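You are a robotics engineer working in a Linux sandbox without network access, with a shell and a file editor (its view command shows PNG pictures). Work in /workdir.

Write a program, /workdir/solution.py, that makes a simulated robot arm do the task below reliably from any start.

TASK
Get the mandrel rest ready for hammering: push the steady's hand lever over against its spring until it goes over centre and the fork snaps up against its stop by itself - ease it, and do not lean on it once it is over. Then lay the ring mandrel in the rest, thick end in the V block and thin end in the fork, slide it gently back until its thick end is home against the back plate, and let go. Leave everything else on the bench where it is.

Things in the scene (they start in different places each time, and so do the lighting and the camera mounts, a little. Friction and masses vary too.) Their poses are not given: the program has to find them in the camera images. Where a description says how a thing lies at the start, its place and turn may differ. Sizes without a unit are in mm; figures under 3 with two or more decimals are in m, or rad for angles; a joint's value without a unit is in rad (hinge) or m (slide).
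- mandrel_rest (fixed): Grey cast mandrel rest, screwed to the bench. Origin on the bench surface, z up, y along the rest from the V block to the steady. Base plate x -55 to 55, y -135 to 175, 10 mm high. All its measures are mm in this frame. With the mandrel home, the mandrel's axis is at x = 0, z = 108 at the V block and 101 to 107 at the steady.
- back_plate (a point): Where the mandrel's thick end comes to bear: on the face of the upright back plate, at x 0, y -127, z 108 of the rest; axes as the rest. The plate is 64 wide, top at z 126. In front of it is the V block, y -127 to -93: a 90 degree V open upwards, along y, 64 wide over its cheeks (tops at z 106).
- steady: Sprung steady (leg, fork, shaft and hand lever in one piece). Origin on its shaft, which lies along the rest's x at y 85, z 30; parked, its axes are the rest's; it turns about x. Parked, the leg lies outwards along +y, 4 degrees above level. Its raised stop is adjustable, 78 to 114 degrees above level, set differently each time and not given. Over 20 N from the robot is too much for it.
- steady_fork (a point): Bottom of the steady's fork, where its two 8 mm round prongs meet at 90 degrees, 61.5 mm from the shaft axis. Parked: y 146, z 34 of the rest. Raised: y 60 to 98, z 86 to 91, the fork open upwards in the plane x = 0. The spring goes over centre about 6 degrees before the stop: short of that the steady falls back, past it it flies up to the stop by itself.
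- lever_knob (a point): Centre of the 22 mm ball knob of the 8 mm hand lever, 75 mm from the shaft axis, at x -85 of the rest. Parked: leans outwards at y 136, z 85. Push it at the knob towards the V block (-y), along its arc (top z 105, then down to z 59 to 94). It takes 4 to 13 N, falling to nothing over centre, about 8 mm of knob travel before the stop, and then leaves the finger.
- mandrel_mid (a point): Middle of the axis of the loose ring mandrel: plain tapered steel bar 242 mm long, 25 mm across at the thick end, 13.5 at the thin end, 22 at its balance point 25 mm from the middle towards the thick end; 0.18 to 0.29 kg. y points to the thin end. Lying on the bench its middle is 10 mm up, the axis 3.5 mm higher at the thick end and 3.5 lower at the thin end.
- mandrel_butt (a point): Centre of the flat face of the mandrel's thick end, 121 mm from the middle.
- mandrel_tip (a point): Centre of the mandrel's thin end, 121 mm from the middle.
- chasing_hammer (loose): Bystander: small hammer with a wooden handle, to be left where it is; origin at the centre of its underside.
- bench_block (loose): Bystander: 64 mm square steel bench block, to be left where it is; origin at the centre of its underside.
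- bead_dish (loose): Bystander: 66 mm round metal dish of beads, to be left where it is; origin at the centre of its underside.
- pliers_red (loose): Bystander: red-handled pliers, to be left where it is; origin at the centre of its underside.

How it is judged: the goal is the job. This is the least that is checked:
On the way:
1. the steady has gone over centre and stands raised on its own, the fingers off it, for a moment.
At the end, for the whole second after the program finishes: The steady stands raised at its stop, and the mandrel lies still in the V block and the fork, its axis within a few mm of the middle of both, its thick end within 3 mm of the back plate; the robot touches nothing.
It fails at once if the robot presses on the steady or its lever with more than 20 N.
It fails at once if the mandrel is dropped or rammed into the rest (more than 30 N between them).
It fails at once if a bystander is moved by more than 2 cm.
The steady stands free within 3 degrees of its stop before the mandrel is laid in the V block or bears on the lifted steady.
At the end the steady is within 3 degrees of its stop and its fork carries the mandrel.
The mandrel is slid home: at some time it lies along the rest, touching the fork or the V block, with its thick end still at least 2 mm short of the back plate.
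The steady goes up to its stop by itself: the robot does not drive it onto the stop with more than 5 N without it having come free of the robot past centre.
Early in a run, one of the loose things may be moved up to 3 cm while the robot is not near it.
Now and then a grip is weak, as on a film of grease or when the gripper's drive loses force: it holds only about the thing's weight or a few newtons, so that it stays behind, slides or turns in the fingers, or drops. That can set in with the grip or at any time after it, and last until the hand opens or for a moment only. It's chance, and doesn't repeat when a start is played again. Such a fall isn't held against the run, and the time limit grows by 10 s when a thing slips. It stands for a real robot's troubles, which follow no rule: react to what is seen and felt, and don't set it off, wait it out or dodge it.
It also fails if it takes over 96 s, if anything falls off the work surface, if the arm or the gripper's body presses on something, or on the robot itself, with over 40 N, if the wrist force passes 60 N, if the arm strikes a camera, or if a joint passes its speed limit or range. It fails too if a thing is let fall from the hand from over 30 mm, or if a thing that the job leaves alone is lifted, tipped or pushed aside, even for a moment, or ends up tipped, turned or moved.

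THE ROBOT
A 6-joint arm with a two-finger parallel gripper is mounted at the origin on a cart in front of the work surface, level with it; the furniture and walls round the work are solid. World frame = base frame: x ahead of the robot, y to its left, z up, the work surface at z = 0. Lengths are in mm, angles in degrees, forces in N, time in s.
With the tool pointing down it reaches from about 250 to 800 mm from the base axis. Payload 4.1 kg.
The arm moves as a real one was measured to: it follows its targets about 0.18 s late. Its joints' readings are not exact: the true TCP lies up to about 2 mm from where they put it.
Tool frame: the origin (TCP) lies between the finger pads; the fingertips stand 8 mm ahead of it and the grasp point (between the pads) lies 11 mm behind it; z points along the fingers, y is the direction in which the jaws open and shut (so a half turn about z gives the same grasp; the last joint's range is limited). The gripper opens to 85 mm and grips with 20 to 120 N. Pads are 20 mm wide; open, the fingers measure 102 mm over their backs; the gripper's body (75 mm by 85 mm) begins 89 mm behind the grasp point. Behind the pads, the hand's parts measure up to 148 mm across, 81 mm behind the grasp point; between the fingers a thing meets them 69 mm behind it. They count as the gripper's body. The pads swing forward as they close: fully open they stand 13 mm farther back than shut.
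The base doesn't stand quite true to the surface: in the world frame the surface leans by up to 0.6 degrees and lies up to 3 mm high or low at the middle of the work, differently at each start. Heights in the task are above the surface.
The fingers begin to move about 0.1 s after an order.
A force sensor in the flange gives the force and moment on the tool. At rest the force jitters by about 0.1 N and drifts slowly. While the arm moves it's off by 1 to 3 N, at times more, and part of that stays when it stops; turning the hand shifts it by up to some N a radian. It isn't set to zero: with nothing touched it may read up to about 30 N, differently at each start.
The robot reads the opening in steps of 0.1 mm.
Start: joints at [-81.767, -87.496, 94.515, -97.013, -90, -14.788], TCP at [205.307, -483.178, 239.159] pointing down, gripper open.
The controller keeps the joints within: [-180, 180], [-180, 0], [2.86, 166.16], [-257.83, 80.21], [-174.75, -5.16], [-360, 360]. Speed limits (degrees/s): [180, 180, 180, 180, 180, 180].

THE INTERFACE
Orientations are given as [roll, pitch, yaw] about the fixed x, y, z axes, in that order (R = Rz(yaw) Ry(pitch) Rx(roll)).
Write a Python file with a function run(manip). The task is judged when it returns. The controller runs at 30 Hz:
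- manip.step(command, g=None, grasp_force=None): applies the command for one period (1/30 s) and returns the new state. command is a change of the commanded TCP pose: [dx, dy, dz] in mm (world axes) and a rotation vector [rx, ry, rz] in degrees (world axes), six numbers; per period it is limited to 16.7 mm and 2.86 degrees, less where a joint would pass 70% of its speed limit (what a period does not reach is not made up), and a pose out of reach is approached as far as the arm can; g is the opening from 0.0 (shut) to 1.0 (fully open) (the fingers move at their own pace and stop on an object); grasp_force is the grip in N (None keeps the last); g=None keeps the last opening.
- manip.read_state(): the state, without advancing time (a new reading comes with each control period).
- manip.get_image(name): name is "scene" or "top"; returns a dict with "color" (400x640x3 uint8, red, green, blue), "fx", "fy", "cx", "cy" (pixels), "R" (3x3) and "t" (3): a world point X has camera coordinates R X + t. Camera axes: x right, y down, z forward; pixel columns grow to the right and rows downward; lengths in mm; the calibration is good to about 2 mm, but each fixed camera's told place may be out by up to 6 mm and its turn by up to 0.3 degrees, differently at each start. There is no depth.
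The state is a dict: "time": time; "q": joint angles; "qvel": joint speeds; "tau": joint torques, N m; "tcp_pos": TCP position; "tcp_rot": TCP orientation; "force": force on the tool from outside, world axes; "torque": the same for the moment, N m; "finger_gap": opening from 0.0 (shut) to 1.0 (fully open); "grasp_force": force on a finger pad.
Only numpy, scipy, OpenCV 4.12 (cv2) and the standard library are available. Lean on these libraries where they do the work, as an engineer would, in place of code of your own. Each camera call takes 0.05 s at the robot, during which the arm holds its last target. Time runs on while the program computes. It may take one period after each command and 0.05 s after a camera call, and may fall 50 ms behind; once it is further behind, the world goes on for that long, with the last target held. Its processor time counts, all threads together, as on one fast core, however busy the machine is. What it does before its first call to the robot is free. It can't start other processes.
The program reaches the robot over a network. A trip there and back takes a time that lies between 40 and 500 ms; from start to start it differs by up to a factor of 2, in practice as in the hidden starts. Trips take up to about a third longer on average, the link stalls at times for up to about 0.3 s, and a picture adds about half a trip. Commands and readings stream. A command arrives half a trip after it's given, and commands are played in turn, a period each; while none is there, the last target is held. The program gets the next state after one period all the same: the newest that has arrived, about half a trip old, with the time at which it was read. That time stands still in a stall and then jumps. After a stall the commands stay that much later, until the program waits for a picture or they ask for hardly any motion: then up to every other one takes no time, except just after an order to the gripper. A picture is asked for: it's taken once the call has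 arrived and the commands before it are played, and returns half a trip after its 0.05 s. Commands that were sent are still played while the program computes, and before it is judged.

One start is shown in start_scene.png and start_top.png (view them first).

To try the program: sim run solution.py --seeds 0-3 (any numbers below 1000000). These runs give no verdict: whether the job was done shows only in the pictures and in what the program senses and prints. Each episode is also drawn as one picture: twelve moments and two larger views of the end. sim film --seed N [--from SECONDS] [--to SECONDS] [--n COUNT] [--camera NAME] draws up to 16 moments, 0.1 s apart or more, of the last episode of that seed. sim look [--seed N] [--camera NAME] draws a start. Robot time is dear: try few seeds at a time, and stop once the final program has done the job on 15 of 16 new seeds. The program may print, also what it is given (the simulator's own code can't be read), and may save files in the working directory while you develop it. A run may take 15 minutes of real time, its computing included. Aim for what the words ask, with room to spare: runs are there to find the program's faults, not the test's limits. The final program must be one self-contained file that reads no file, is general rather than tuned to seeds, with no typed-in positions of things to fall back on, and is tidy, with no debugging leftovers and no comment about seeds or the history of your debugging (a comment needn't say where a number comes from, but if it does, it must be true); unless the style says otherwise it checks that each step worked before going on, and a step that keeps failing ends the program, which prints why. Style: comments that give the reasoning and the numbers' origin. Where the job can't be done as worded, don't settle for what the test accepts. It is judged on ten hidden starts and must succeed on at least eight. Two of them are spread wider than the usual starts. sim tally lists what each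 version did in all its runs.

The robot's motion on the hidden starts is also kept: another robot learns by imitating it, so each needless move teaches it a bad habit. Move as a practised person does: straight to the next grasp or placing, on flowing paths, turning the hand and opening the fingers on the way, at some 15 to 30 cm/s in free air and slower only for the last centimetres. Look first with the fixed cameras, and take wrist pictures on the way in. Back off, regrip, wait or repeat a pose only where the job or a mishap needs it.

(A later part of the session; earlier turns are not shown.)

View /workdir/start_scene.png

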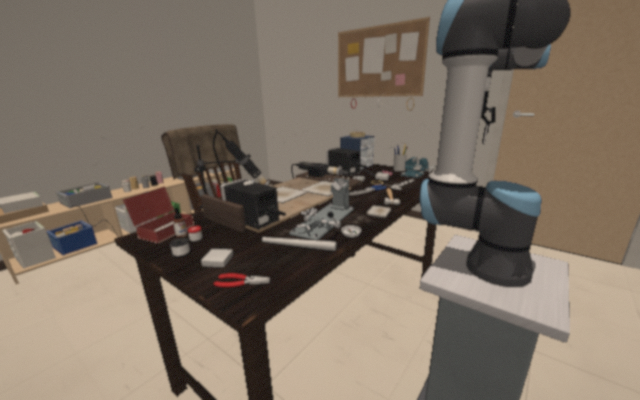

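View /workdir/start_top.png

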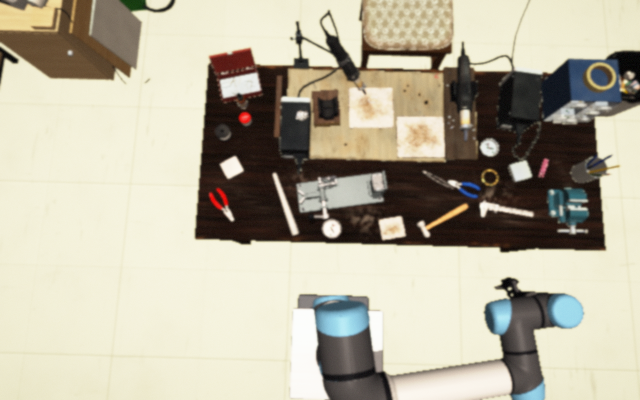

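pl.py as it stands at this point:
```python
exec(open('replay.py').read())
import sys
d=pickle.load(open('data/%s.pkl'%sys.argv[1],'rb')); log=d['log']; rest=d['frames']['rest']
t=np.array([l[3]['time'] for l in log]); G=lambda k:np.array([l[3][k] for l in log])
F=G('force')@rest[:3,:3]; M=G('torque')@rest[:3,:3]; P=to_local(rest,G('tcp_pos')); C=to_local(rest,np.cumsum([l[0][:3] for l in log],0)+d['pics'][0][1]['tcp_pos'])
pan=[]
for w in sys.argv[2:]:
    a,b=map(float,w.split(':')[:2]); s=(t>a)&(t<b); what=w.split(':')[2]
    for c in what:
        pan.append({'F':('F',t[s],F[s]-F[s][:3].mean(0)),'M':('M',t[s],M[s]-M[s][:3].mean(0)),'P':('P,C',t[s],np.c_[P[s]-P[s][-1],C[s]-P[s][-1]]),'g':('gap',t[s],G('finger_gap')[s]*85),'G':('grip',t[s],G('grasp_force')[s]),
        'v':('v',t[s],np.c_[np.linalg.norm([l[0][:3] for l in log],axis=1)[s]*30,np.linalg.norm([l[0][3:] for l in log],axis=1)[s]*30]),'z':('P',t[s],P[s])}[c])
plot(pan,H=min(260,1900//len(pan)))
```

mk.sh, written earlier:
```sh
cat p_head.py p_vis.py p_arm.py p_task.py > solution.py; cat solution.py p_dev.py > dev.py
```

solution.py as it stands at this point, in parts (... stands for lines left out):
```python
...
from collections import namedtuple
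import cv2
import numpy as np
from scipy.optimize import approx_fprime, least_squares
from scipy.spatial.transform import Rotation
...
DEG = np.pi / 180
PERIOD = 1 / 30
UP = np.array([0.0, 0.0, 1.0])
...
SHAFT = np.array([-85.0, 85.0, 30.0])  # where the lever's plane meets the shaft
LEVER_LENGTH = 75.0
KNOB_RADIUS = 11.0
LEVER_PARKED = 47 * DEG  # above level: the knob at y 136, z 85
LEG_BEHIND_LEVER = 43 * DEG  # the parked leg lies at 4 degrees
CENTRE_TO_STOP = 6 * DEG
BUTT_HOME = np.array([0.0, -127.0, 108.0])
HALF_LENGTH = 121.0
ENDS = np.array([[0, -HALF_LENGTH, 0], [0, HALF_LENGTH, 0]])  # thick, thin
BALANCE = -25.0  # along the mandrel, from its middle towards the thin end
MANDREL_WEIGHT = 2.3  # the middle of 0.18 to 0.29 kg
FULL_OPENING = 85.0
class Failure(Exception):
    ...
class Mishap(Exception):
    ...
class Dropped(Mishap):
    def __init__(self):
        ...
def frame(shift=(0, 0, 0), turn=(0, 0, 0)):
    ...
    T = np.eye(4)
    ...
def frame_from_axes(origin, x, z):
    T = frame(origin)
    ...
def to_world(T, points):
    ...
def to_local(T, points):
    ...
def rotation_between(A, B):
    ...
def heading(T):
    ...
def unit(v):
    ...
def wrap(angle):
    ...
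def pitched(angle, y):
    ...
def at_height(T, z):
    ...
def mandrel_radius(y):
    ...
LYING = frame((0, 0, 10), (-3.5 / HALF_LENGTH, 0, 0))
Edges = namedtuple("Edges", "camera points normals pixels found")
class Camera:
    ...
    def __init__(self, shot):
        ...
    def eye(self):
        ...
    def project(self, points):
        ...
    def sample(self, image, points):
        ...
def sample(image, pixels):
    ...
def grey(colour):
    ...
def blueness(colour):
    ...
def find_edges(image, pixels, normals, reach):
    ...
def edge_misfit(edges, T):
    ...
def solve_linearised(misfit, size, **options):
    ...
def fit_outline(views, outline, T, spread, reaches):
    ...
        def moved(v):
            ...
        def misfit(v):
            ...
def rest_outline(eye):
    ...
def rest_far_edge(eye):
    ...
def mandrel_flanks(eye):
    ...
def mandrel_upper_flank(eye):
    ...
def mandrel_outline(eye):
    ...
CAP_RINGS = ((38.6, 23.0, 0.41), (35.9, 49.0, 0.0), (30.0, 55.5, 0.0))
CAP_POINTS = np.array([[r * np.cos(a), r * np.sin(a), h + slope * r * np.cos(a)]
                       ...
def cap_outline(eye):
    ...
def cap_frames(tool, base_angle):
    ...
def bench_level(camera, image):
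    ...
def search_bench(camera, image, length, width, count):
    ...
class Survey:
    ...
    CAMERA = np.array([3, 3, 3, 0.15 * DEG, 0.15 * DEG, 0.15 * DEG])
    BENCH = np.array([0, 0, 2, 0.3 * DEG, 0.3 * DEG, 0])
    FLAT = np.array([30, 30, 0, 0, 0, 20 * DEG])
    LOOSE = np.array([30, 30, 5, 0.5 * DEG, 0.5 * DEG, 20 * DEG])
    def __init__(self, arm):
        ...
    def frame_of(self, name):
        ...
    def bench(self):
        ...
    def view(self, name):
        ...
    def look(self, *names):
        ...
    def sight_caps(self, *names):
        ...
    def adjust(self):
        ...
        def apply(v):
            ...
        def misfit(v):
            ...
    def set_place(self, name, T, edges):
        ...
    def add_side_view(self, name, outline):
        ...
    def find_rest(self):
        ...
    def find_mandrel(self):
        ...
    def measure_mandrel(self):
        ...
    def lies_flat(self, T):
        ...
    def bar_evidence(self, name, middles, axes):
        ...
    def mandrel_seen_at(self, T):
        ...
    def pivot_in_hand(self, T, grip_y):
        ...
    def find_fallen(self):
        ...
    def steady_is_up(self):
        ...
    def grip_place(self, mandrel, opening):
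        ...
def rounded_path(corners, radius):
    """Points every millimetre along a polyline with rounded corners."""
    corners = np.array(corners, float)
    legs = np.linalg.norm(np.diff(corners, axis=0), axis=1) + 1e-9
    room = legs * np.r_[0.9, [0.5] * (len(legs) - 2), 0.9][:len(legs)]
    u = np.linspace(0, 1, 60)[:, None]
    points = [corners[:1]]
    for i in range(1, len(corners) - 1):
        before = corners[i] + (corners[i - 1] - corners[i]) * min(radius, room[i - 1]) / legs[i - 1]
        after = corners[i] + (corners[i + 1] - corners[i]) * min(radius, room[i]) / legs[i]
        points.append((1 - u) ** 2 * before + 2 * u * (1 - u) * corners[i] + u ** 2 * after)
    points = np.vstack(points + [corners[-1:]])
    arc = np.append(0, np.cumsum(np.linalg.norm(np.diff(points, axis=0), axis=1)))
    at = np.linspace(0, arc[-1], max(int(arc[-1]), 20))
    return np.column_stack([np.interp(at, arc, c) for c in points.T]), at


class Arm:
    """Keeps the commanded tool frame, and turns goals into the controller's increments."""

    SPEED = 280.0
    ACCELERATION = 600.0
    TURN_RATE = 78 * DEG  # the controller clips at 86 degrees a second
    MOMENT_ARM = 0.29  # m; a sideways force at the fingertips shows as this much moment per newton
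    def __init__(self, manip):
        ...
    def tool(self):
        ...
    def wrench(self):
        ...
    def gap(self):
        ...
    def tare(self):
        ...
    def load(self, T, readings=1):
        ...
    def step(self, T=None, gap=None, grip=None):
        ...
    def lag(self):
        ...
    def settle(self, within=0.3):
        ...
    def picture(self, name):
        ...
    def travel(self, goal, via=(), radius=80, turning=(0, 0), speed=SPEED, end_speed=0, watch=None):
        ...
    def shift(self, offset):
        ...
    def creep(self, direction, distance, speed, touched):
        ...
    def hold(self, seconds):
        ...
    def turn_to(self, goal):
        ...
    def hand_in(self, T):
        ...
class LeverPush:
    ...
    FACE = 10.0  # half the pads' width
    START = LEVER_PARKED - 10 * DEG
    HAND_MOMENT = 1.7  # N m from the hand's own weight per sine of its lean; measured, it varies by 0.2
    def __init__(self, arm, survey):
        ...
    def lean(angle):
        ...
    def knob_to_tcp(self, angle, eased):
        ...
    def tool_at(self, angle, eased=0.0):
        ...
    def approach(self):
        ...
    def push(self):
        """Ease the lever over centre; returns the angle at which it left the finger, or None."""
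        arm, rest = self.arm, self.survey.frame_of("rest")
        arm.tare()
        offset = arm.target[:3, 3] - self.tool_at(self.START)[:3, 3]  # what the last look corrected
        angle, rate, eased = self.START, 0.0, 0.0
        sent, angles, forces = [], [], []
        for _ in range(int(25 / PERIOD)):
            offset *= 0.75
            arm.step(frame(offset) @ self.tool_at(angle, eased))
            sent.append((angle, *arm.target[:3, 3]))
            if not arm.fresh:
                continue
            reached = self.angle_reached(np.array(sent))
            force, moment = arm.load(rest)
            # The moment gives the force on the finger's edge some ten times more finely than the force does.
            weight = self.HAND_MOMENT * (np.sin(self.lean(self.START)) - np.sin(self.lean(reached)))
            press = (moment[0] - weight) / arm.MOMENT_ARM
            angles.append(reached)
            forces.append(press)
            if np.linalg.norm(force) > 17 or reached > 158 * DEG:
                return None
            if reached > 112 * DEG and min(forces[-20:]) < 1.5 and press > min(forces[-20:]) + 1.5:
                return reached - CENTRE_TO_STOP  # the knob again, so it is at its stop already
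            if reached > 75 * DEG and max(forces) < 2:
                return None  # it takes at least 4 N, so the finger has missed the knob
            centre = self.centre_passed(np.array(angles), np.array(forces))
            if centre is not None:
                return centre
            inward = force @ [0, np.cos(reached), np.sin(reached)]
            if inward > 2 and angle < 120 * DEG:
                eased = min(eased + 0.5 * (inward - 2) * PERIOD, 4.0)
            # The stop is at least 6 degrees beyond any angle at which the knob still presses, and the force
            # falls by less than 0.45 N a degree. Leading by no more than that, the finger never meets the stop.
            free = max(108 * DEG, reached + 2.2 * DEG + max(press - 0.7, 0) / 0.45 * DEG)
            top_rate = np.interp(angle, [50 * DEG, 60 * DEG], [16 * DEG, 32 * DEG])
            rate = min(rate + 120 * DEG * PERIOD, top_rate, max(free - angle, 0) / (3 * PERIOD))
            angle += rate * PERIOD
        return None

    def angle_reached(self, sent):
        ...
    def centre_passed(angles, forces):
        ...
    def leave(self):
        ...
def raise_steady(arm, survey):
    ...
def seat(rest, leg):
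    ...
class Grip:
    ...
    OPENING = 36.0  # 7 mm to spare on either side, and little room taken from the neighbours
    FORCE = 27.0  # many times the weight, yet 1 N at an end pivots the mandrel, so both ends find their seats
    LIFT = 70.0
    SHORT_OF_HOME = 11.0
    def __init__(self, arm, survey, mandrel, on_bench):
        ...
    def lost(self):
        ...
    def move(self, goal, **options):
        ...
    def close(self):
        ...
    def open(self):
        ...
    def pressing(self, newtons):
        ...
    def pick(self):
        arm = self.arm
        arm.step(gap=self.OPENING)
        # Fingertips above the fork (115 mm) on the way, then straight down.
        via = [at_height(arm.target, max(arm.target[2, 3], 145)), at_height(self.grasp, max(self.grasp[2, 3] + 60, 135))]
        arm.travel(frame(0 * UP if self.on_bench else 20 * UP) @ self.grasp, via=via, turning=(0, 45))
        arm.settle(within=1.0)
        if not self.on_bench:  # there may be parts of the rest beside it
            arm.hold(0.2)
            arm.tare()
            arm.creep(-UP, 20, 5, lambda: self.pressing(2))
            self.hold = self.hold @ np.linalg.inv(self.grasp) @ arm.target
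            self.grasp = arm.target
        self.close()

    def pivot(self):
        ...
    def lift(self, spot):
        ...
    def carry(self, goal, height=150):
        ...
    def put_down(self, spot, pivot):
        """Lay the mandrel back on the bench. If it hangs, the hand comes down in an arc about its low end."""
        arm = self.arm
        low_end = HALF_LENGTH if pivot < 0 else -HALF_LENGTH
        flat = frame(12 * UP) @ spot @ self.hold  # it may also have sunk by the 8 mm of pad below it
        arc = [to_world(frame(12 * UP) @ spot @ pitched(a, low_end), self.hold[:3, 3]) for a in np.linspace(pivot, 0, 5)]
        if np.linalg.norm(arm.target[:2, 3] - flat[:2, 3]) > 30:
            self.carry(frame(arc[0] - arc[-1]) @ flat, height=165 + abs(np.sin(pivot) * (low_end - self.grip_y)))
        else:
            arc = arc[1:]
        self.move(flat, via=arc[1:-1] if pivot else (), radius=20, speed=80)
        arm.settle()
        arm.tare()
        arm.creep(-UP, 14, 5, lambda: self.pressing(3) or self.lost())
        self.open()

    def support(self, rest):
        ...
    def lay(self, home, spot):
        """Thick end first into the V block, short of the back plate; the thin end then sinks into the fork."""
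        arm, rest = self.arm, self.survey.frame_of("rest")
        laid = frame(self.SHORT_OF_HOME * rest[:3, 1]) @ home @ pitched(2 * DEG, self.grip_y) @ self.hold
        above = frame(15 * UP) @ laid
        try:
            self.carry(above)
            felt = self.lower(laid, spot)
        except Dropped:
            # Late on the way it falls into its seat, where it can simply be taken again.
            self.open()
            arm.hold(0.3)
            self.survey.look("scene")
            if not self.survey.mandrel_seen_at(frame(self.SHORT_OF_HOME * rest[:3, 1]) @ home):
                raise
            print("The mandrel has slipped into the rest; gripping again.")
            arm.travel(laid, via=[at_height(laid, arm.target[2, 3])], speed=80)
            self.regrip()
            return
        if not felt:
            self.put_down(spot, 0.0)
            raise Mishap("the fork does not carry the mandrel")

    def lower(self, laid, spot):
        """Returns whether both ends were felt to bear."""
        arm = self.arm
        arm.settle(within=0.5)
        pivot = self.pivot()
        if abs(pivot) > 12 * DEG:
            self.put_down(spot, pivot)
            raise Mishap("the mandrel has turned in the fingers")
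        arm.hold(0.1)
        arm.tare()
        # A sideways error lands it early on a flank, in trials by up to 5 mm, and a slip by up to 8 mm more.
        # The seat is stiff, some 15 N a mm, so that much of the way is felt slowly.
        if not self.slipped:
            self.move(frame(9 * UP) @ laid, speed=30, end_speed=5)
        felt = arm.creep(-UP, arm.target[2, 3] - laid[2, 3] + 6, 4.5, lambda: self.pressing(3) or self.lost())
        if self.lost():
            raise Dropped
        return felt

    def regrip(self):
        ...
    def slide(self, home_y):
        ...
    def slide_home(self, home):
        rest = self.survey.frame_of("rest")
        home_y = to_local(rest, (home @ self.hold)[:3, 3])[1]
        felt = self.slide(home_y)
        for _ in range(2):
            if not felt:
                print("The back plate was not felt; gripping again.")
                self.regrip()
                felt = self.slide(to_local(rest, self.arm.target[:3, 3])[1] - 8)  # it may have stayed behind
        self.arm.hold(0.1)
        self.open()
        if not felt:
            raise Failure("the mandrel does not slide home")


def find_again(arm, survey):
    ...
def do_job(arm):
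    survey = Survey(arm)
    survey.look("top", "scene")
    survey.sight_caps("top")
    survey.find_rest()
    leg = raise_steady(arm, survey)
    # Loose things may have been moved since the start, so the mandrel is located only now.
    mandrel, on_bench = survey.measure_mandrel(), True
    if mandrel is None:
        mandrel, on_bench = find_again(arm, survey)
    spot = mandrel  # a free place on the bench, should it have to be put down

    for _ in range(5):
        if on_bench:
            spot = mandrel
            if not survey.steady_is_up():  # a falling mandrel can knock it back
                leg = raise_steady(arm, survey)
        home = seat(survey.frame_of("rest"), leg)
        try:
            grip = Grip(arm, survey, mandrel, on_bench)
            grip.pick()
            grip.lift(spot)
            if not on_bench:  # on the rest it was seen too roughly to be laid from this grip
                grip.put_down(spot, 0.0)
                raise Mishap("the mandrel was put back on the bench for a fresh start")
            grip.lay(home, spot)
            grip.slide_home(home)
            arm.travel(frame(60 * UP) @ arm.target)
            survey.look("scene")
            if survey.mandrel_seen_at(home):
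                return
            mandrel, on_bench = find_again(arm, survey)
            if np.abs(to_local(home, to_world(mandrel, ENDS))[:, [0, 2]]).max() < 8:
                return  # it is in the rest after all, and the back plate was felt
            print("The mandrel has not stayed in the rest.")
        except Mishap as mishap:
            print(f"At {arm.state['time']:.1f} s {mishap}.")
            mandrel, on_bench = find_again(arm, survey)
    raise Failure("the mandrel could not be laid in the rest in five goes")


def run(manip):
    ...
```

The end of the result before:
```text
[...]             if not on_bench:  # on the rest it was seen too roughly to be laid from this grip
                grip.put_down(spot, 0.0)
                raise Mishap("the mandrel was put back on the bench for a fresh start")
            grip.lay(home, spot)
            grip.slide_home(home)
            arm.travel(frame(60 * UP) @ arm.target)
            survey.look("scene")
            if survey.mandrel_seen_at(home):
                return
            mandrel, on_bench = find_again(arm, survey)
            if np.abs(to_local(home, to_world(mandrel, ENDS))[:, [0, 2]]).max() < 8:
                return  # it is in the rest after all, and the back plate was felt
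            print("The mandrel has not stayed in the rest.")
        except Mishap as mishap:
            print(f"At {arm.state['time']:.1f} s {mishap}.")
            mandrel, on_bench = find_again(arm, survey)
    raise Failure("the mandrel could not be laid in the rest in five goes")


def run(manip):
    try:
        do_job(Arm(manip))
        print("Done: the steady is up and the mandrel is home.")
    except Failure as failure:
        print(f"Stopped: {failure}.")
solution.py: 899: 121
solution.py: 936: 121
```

```bash
cd /workdir; python3 - <<'E'
import re
s=open('p_task.py').read()
s=s.replace("max(forces) < 2:","max(forces) < 1.3:")
a=s.index('        laid = frame(self.SHORT_OF_HOME'); b=s.index('    def lower(')
s=s[:a]+'''        short = frame(self.SHORT_OF_HOME * rest[:3, 1]) @ home
        laid = short @ pitched(2 * DEG, self.grip_y) @ self.hold
        try:
            self.carry(frame(15 * UP) @ laid)
            if self.lower(laid, spot):
                return
            # No firm seat: either the steady has given way, or a weak grip lets the pads slide down the mandrel.
            self.survey.look("top", "scene")
            if not (self.survey.steady_is_up() and self.survey.mandrel_seen_at(short)):
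                self.put_down(spot, 0.0)
                raise Mishap("the rest did not carry the mandrel")
        except Dropped:
            # Late on the way it falls into its seat, where it can simply be taken again.
            self.open()
            arm.hold(0.3)
            self.survey.look("scene")
            if not self.survey.mandrel_seen_at(short):
                raise
            arm.travel(laid, via=[at_height(laid, arm.target[2, 3])], speed=80)
        print("The mandrel has slipped but lies in the rest; gripping again.")
        self.regrip()

'''+s[b:]
s=s.replace('''        via = [at_height(arm.target, max(arm.target[2, 3], 145)), at_height(self.grasp, max(self.grasp[2, 3] + 60, 135))]
        arm.travel(frame(0 * UP if self.on_bench else 20 * UP) @ self.grasp, via=via, turning=(0, 45))''','''        via = [at_height(arm.target, max(arm.target[2, 3], 145)),
               at_height(self.grasp, max(self.grasp[2, 3] + 60, 135))]
        arm.travel(self.grasp if self.on_bench else frame(20 * UP) @ self.grasp, via=via, turning=(0, 45))''').replace("above the fork (115 mm)","above the fork (about 115 mm)")
s=s.replace('''        flat = frame(12 * UP) @ spot @ self.hold  # it may also have sunk by the 8 mm of pad below it
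        arc = [to_world(frame(12 * UP) @ spot @ pitched(a, low_end), self.hold[:3, 3]) for a in np.linspace(pivot, 0, 5)]
''','''        above = frame(12 * UP) @ spot  # it may also have sunk by the 8 mm of pad below it
        flat = above @ self.hold
        arc = [to_world(above @ pitched(a, low_end), self.hold[:3, 3]) for a in np.linspace(pivot, 0, 5)]
''')
s=s.replace('''            raise Failure("the mandrel does not slide home")
''','''            raise Failure("the mandrel does not slide home")
        miss = to_local(rest, self.arm.target[:3, 3])[1] - home_y
        print(f"The back plate was felt {miss:+.1f} mm from where the cameras put it.")
''')
s=re.sub(r'self\.hold\b(?!\()','self.held_at',s)
s=s.replace('print(f"At {arm.state[\'time\']:.1f} s {mishap}.")','print(f"Mishap at {arm.state[\'time\']:.1f} s: {mishap}.")')
open('p_task.py','w').write(s)
s=open('p_arm.py').read().replace("# m; a sideways force at the fingertips shows as this much moment per newton","# m, measured: the moment that a newton across the fingertips gives"); open('p_arm.py','w').write(s)
s=open('p_dev.py').read().replace("s.hold)","s.held_at)"); open('p_dev.py','w').write(s)
E
sh mk.sh; awk 'length>120{print FNR": "length}' solution.py; sim run solution.py --seeds 2000-2007
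```

```text
seed 2000: ran (24.76 s, 0.14 s of it while the program computed)
  peaks (forces smoothed over 0.04 s; joint_speed as a share of its limit): {'wrist_N': 9.1, 'joint_speed': 0.34}
  printed:
    The back plate was felt -1.9 mm from where the cameras put it.
    Done: the steady is up and the mandrel is home.
seed 2001: ran (24.83 s, 0.21 s of it while the program computed)
  peaks (forces smoothed over 0.04 s; joint_speed as a share of its limit): {'wrist_N': 8.83, 'joint_speed': 0.52}
  printed:
    The back plate was felt +1.3 mm from where the cameras put it.
    Done: the steady is up and the mandrel is home.
seed 2002: ran (25.45 s, 0.17 s of it while the program computed)
  peaks (forces smoothed over 0.04 s; joint_speed as a share of its limit): {'wrist_N': 8.91, 'joint_speed': 0.53}
  printed:
    The back plate was felt +3.3 mm from where the cameras put it.
    Done: the steady is up and the mandrel is home.
seed 2003: ran (24.4 s, 0.2 s of it while the program computed)
  peaks (forces smoothed over 0.04 s; joint_speed as a share of its limit): {'wrist_N': 9.1, 'joint_speed': 0.37}
  printed:
    The back plate was felt +1.3 mm from where the cameras put it.
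    Done: the steady is up and the mandrel is home.
seed 2004: ran (27.37 s, 0.17 s of it while the program computed)
  peaks (forces smoothed over 0.04 s; joint_speed as a share of its limit): {'wrist_N': 9.82, 'joint_speed': 0.52}
  printed:
    The back plate was felt -3.0 mm from where the cameras put it.
    Done: the steady is up and the mandrel is home.
seed 2005: ran (28.62 s, 0.17 s of it while the program computed)
  peaks (forces smoothed over 0.04 s; joint_speed as a share of its limit): {'wrist_N': 10.11, 'joint_speed': 0.51}
  printed:
    The back plate was felt -2.2 mm from where the cameras put it.
    Done: the steady is up and the mandrel is home.
seed 2006: ran (24.0 s, 0.33 s of it while the program computed)
  peaks (forces smoothed over 0.04 s; joint_speed as a share of its limit): {'wrist_N': 11.35, 'joint_speed': 0.35}
  printed:
    The back plate was felt +0.3 mm from where the cameras put it.
    Done: the steady is up and the mandrel is home.
seed 2007: ran (25.6 s, 0.18 s of it while the program computed)
  peaks (forces smoothed over 0.04 s; joint_speed as a share of its limit): {'wrist_N': 9.9, 'joint_speed': 0.51}
  printed:
    The back plate was felt +0.6 mm from where the cameras put it.
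    Done: the steady is up and the mandrel is home.
seed 2000 drawn, picture: /workdir/pics/film_57_2000.png
seed 2001 drawn, picture: /workdir/pics/film_57_2001.png
seed 2002 drawn, picture: /workdir/pics/film_57_2002.png
seed 2003 drawn, picture: /workdir/pics/film_57_2003.png
seed 2004 drawn, picture: /workdir/pics/film_57_2004.png
seed 2005 drawn, picture: /workdir/pics/film_57_2005.png
seed 2006 drawn, picture: /workdir/pics/film_57_2006.png
seed 2007 drawn, picture: /workdir/pics/film_57_2007.png
8 run
```

```bash
cd /workdir; cat > ends.py <<'E'
import cv2,numpy as np,sys
T=[]
for f in sys.argv[1:]:
    im=cv2.imread(f); a=im[835:950,165:420]; b=im[835:950,830:1010]
    v=cv2.resize(np.hstack([a,b]),None,fx=2.2,fy=2.2,interpolation=cv2.INTER_CUBIC); v=(255*(v/255.)**.75).astype(np.uint8); cv2.putText(v,f[-8:-4],(5,20),0,.7,(0,255,255),2); T.append(v)
cv2.imwrite('v2.png',np.vstack([np.hstack(T[i:i+2]) for i in range(0,len(T),2)]))
E
python3 ends.py pics/film_57_200*.png; sim run dev.py --seeds 2002 | tee o.txt; n=$(grep -o 'r[0-9]*\.[0-9]*' o.txt | tail -1); python3 pl.py $n 18:24.5:FMP
```

View /workdir/v2.png

View /workdir/v.png

```text
seed 2002: ran (25.77 s, 0.19 s of it while the program computed)
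  peaks (forces smoothed over 0.04 s; joint_speed as a share of its limit): {'wrist_N': 9.28, 'joint_speed': 0.53}
  printed:
     10.2 push 145.0
     14.6 pick [505.12 356.48  13.02] gy -25 gap 18.9 F 27.9
     15.4 pivot 0 slipped False
     19.3 pivot 0 slipped False
     21.5 lay dz 2.8
     23.3 slide True [ -0.35   3.22 109.05] [-0.34  7.72  3.62] slipped False
    The back plate was felt +3.3 mm from where the cameras put it.
    Done: the steady is up and the mandrel is home.
    r38.440 pics at [0.2, 4.5, 11.4, 15.4, 19.3, 24.4]
seed 2002 drawn, picture: /workdir/pics/film_58_2002.png
1 run
```

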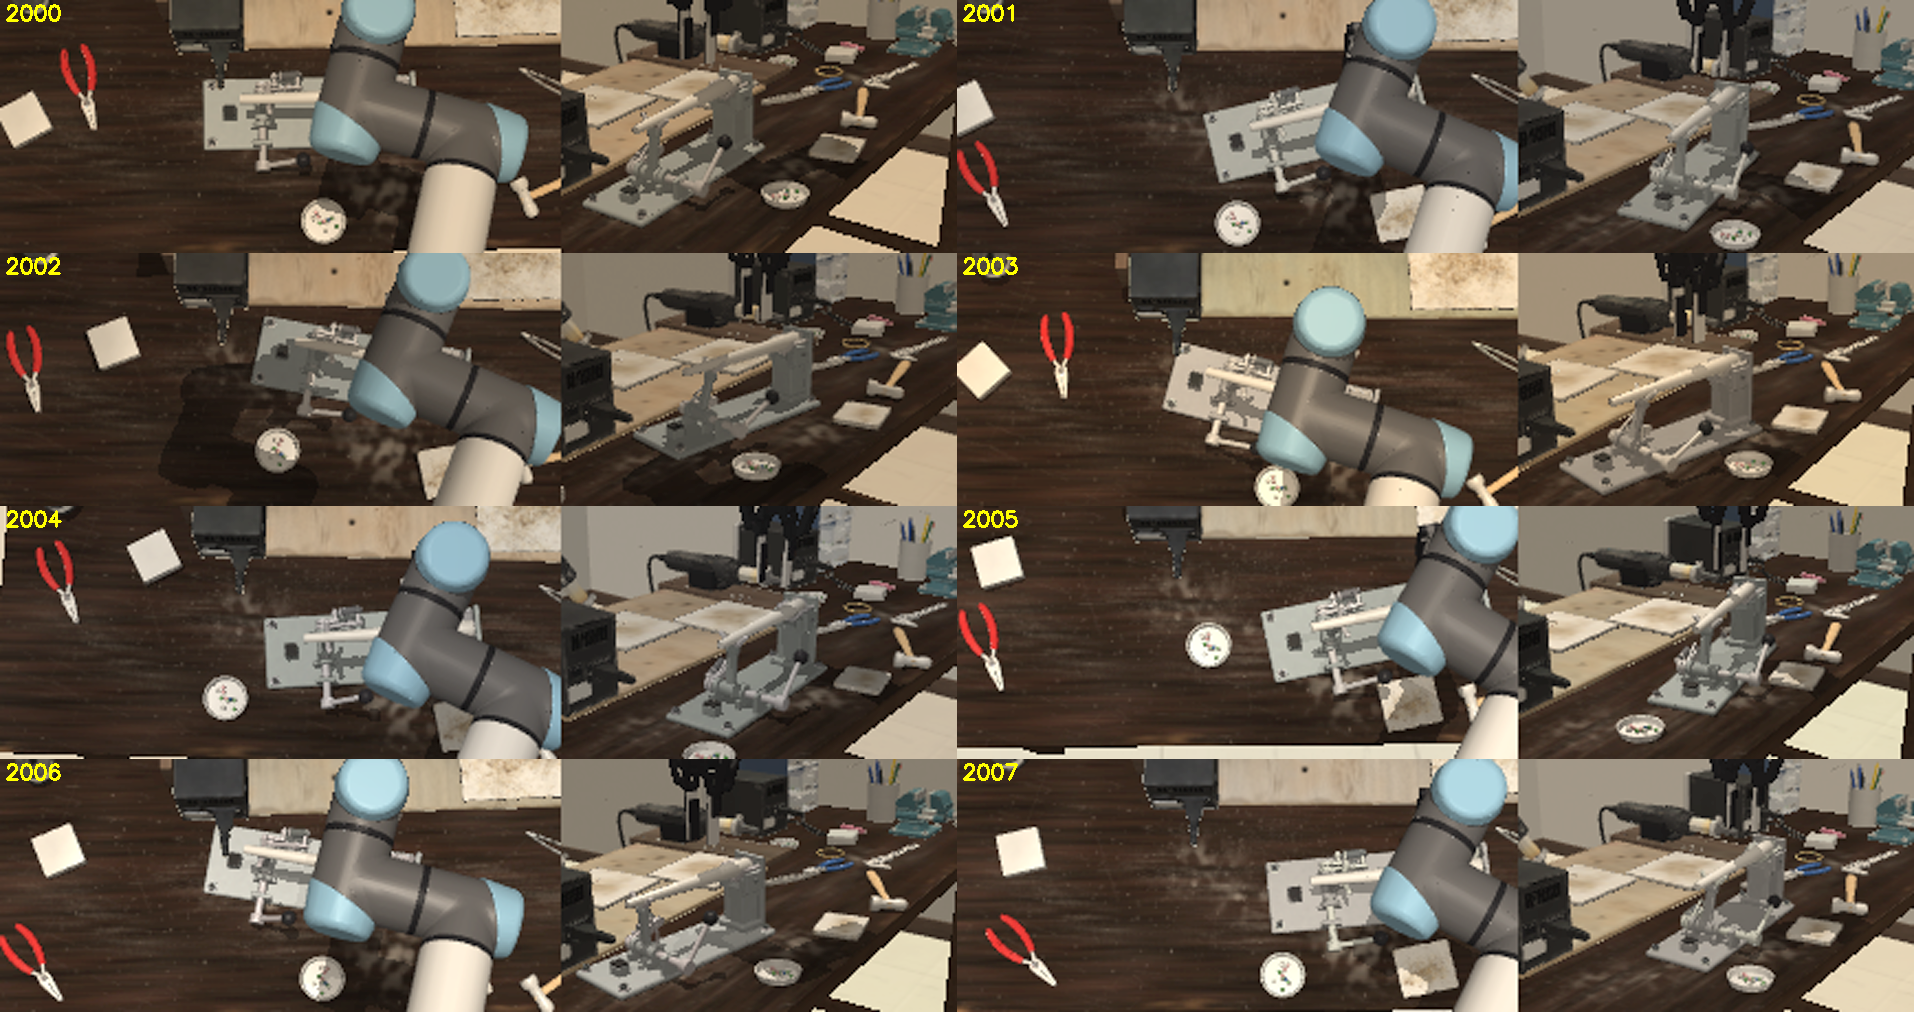

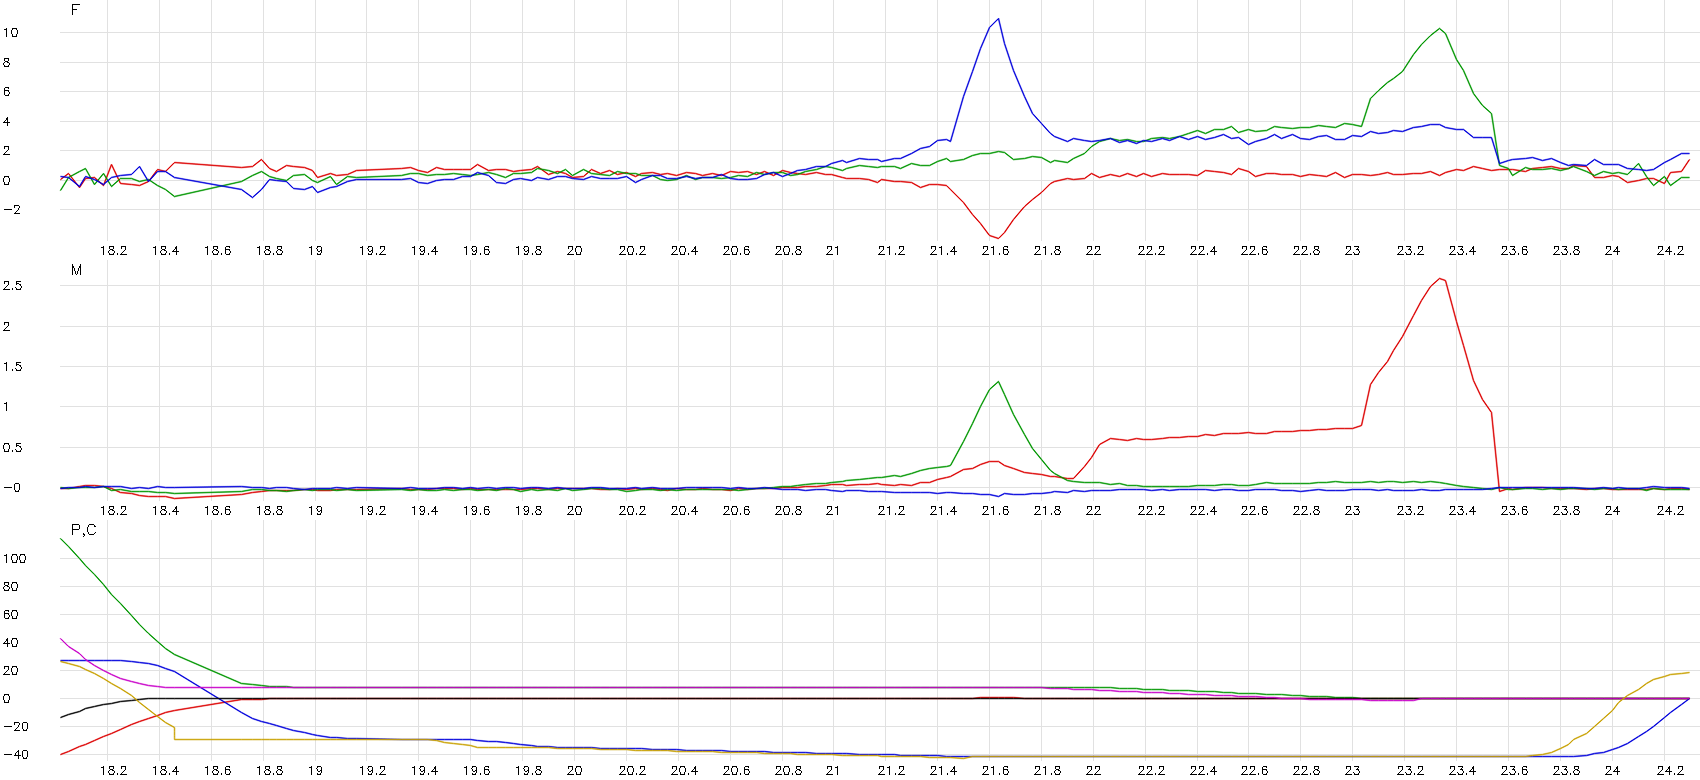

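```bash
cd /workdir; sim run solution.py --seeds 731000-731007 | tee o.txt | grep -v drawn; python3 ends.py $(grep drawn o.txt | awk '{print $NF}'); sim tally
```

View /workdir/v2.png

```text
seed 731000: ran (27.05 s, 0.47 s of it while the program computed)
  peaks (forces smoothed over 0.04 s; joint_speed as a share of its limit): {'wrist_N': 8.79, 'joint_speed': 0.53}
  printed:
    The back plate was felt -1.1 mm from where the cameras put it.
    Done: the steady is up and the mandrel is home.
seed 731001: ran (26.04 s, 0.37 s of it while the program computed)
  peaks (forces smoothed over 0.04 s; joint_speed as a share of its limit): {'wrist_N': 9.14, 'joint_speed': 0.53}
  printed:
    The back plate was felt -0.0 mm from where the cameras put it.
    Done: the steady is up and the mandrel is home.
seed 731002: ran (27.64 s, 0.5 s of it while the program computed)
  peaks (forces smoothed over 0.04 s; joint_speed as a share of its limit): {'wrist_N': 9.7, 'joint_speed': 0.35}
  printed:
    The back plate was felt -3.3 mm from where the cameras put it.
    Done: the steady is up and the mandrel is home.
seed 731003: ran (24.7 s, 0.53 s of it while the program computed)
  peaks (forces smoothed over 0.04 s; joint_speed as a share of its limit): {'wrist_N': 8.3, 'joint_speed': 0.48}
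  printed:
    The back plate was felt +3.6 mm from where the cameras put it.
    Done: the steady is up and the mandrel is home.
seed 731004: ran (27.32 s, 0.35 s of it while the program computed)
  peaks (forces smoothed over 0.04 s; joint_speed as a share of its limit): {'wrist_N': 9.15, 'joint_speed': 0.51}
  printed:
    The back plate was felt -0.9 mm from where the cameras put it.
    Done: the steady is up and the mandrel is home.
seed 731005: ran (26.22 s, 0.43 s of it while the program computed)
  peaks (forces smoothed over 0.04 s; joint_speed as a share of its limit): {'wrist_N': 10.68, 'joint_speed': 0.38}
  printed:
    The back plate was felt +0.4 mm from where the cameras put it.
    Done: the steady is up and the mandrel is home.
seed 731006: ran (24.95 s, 0.33 s of it while the program computed)
  peaks (forces smoothed over 0.04 s; joint_speed as a share of its limit): {'wrist_N': 11.38, 'joint_speed': 0.55}
  printed:
    The back plate was felt -1.2 mm from where the cameras put it.
    Done: the steady is up and the mandrel is home.
seed 731007: ran (1.8 s, 0.25 s of it while the program computed)
  peaks (forces smoothed over 0.04 s; joint_speed as a share of its limit): {'wrist_N': 0.01, 'joint_speed': 0.0}
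  printed:
    Stopped: the mandrel rest is not to be seen.
8 run
versions 1-5: 36 runs
version 6, dev.py: 4 runs, on seeds 21,100-102; peak wrist force 10 N, highest fall 0 mm, largest shift of a thing to be left alone 0 mm
version 7, t1.py: 1 runs, on seeds 103; peak wrist force 17 N, highest fall 0 mm, largest shift of a thing to be left alone 0 mm
version 8, t2.py: 1 runs, on seeds 104; peak wrist force 6 N, highest fall 46 mm, largest shift of a thing to be left alone 0 mm
version 9, t1.py: 1 runs, on seeds 105; peak wrist force 6 N, highest fall 86 mm, largest shift of a thing to be left alone 0 mm
version 10, t2.py: 1 runs, on seeds 106; peak wrist force 7 N, highest fall 12 mm, largest shift of a thing to be left alone 0 mm
version 11, t1.py: 1 runs, on seeds 105; peak wrist force 11 N, highest fall 94 mm, largest shift of a thing to be left alone 0 mm
version 12, t2.py: 1 runs, on seeds 106; peak wrist force 9 N, highest fall 12 mm, largest shift of a thing to be left alone 0 mm
version 13, t1.py: 1 runs, on seeds 107; peak wrist force 13 N, highest fall 7 mm, largest shift of a thing to be left alone 0 mm
version 14, t2.py: 1 runs, on seeds 108; peak wrist force 15 N, highest fall 0 mm, largest shift of a thing to be left alone 0 mm
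version 15, t2.py: 1 runs, on seeds 103; peak wrist force 12 N, highest fall 0 mm, largest shift of a thing to be left alone 0 mm
version 16, solution.py as it stands: 16 runs, on seeds 2000-2007,731000-731007; peak wrist force 11 N, highest fall 0 mm, largest shift of a thing to be left alone 0 mm
version 17, dev.py: 1 runs, on seeds 2002; peak wrist force 9 N, highest fall 0 mm, largest shift of a thing to be left alone 0 mm
Traceback (most recent call last):
  File "/workdir/ends.py", line 6, in <module>
    cv2.imwrite('v2.png',np.vstack([np.hstack(T[i:i+2]) for i in range(0,len(T),2)]))
                         ~~~~~~~~~^^^^^^^^^^^^^^^^^^^^^^^^^^^^^^^^^^^^^^^^^^^^^^^^^^
ValueError: all the input array dimensions except for the concatenation axis must match exactly, but along dimension 1, the array at index 0 has size 1914 and the array at index 3 has size 957
```

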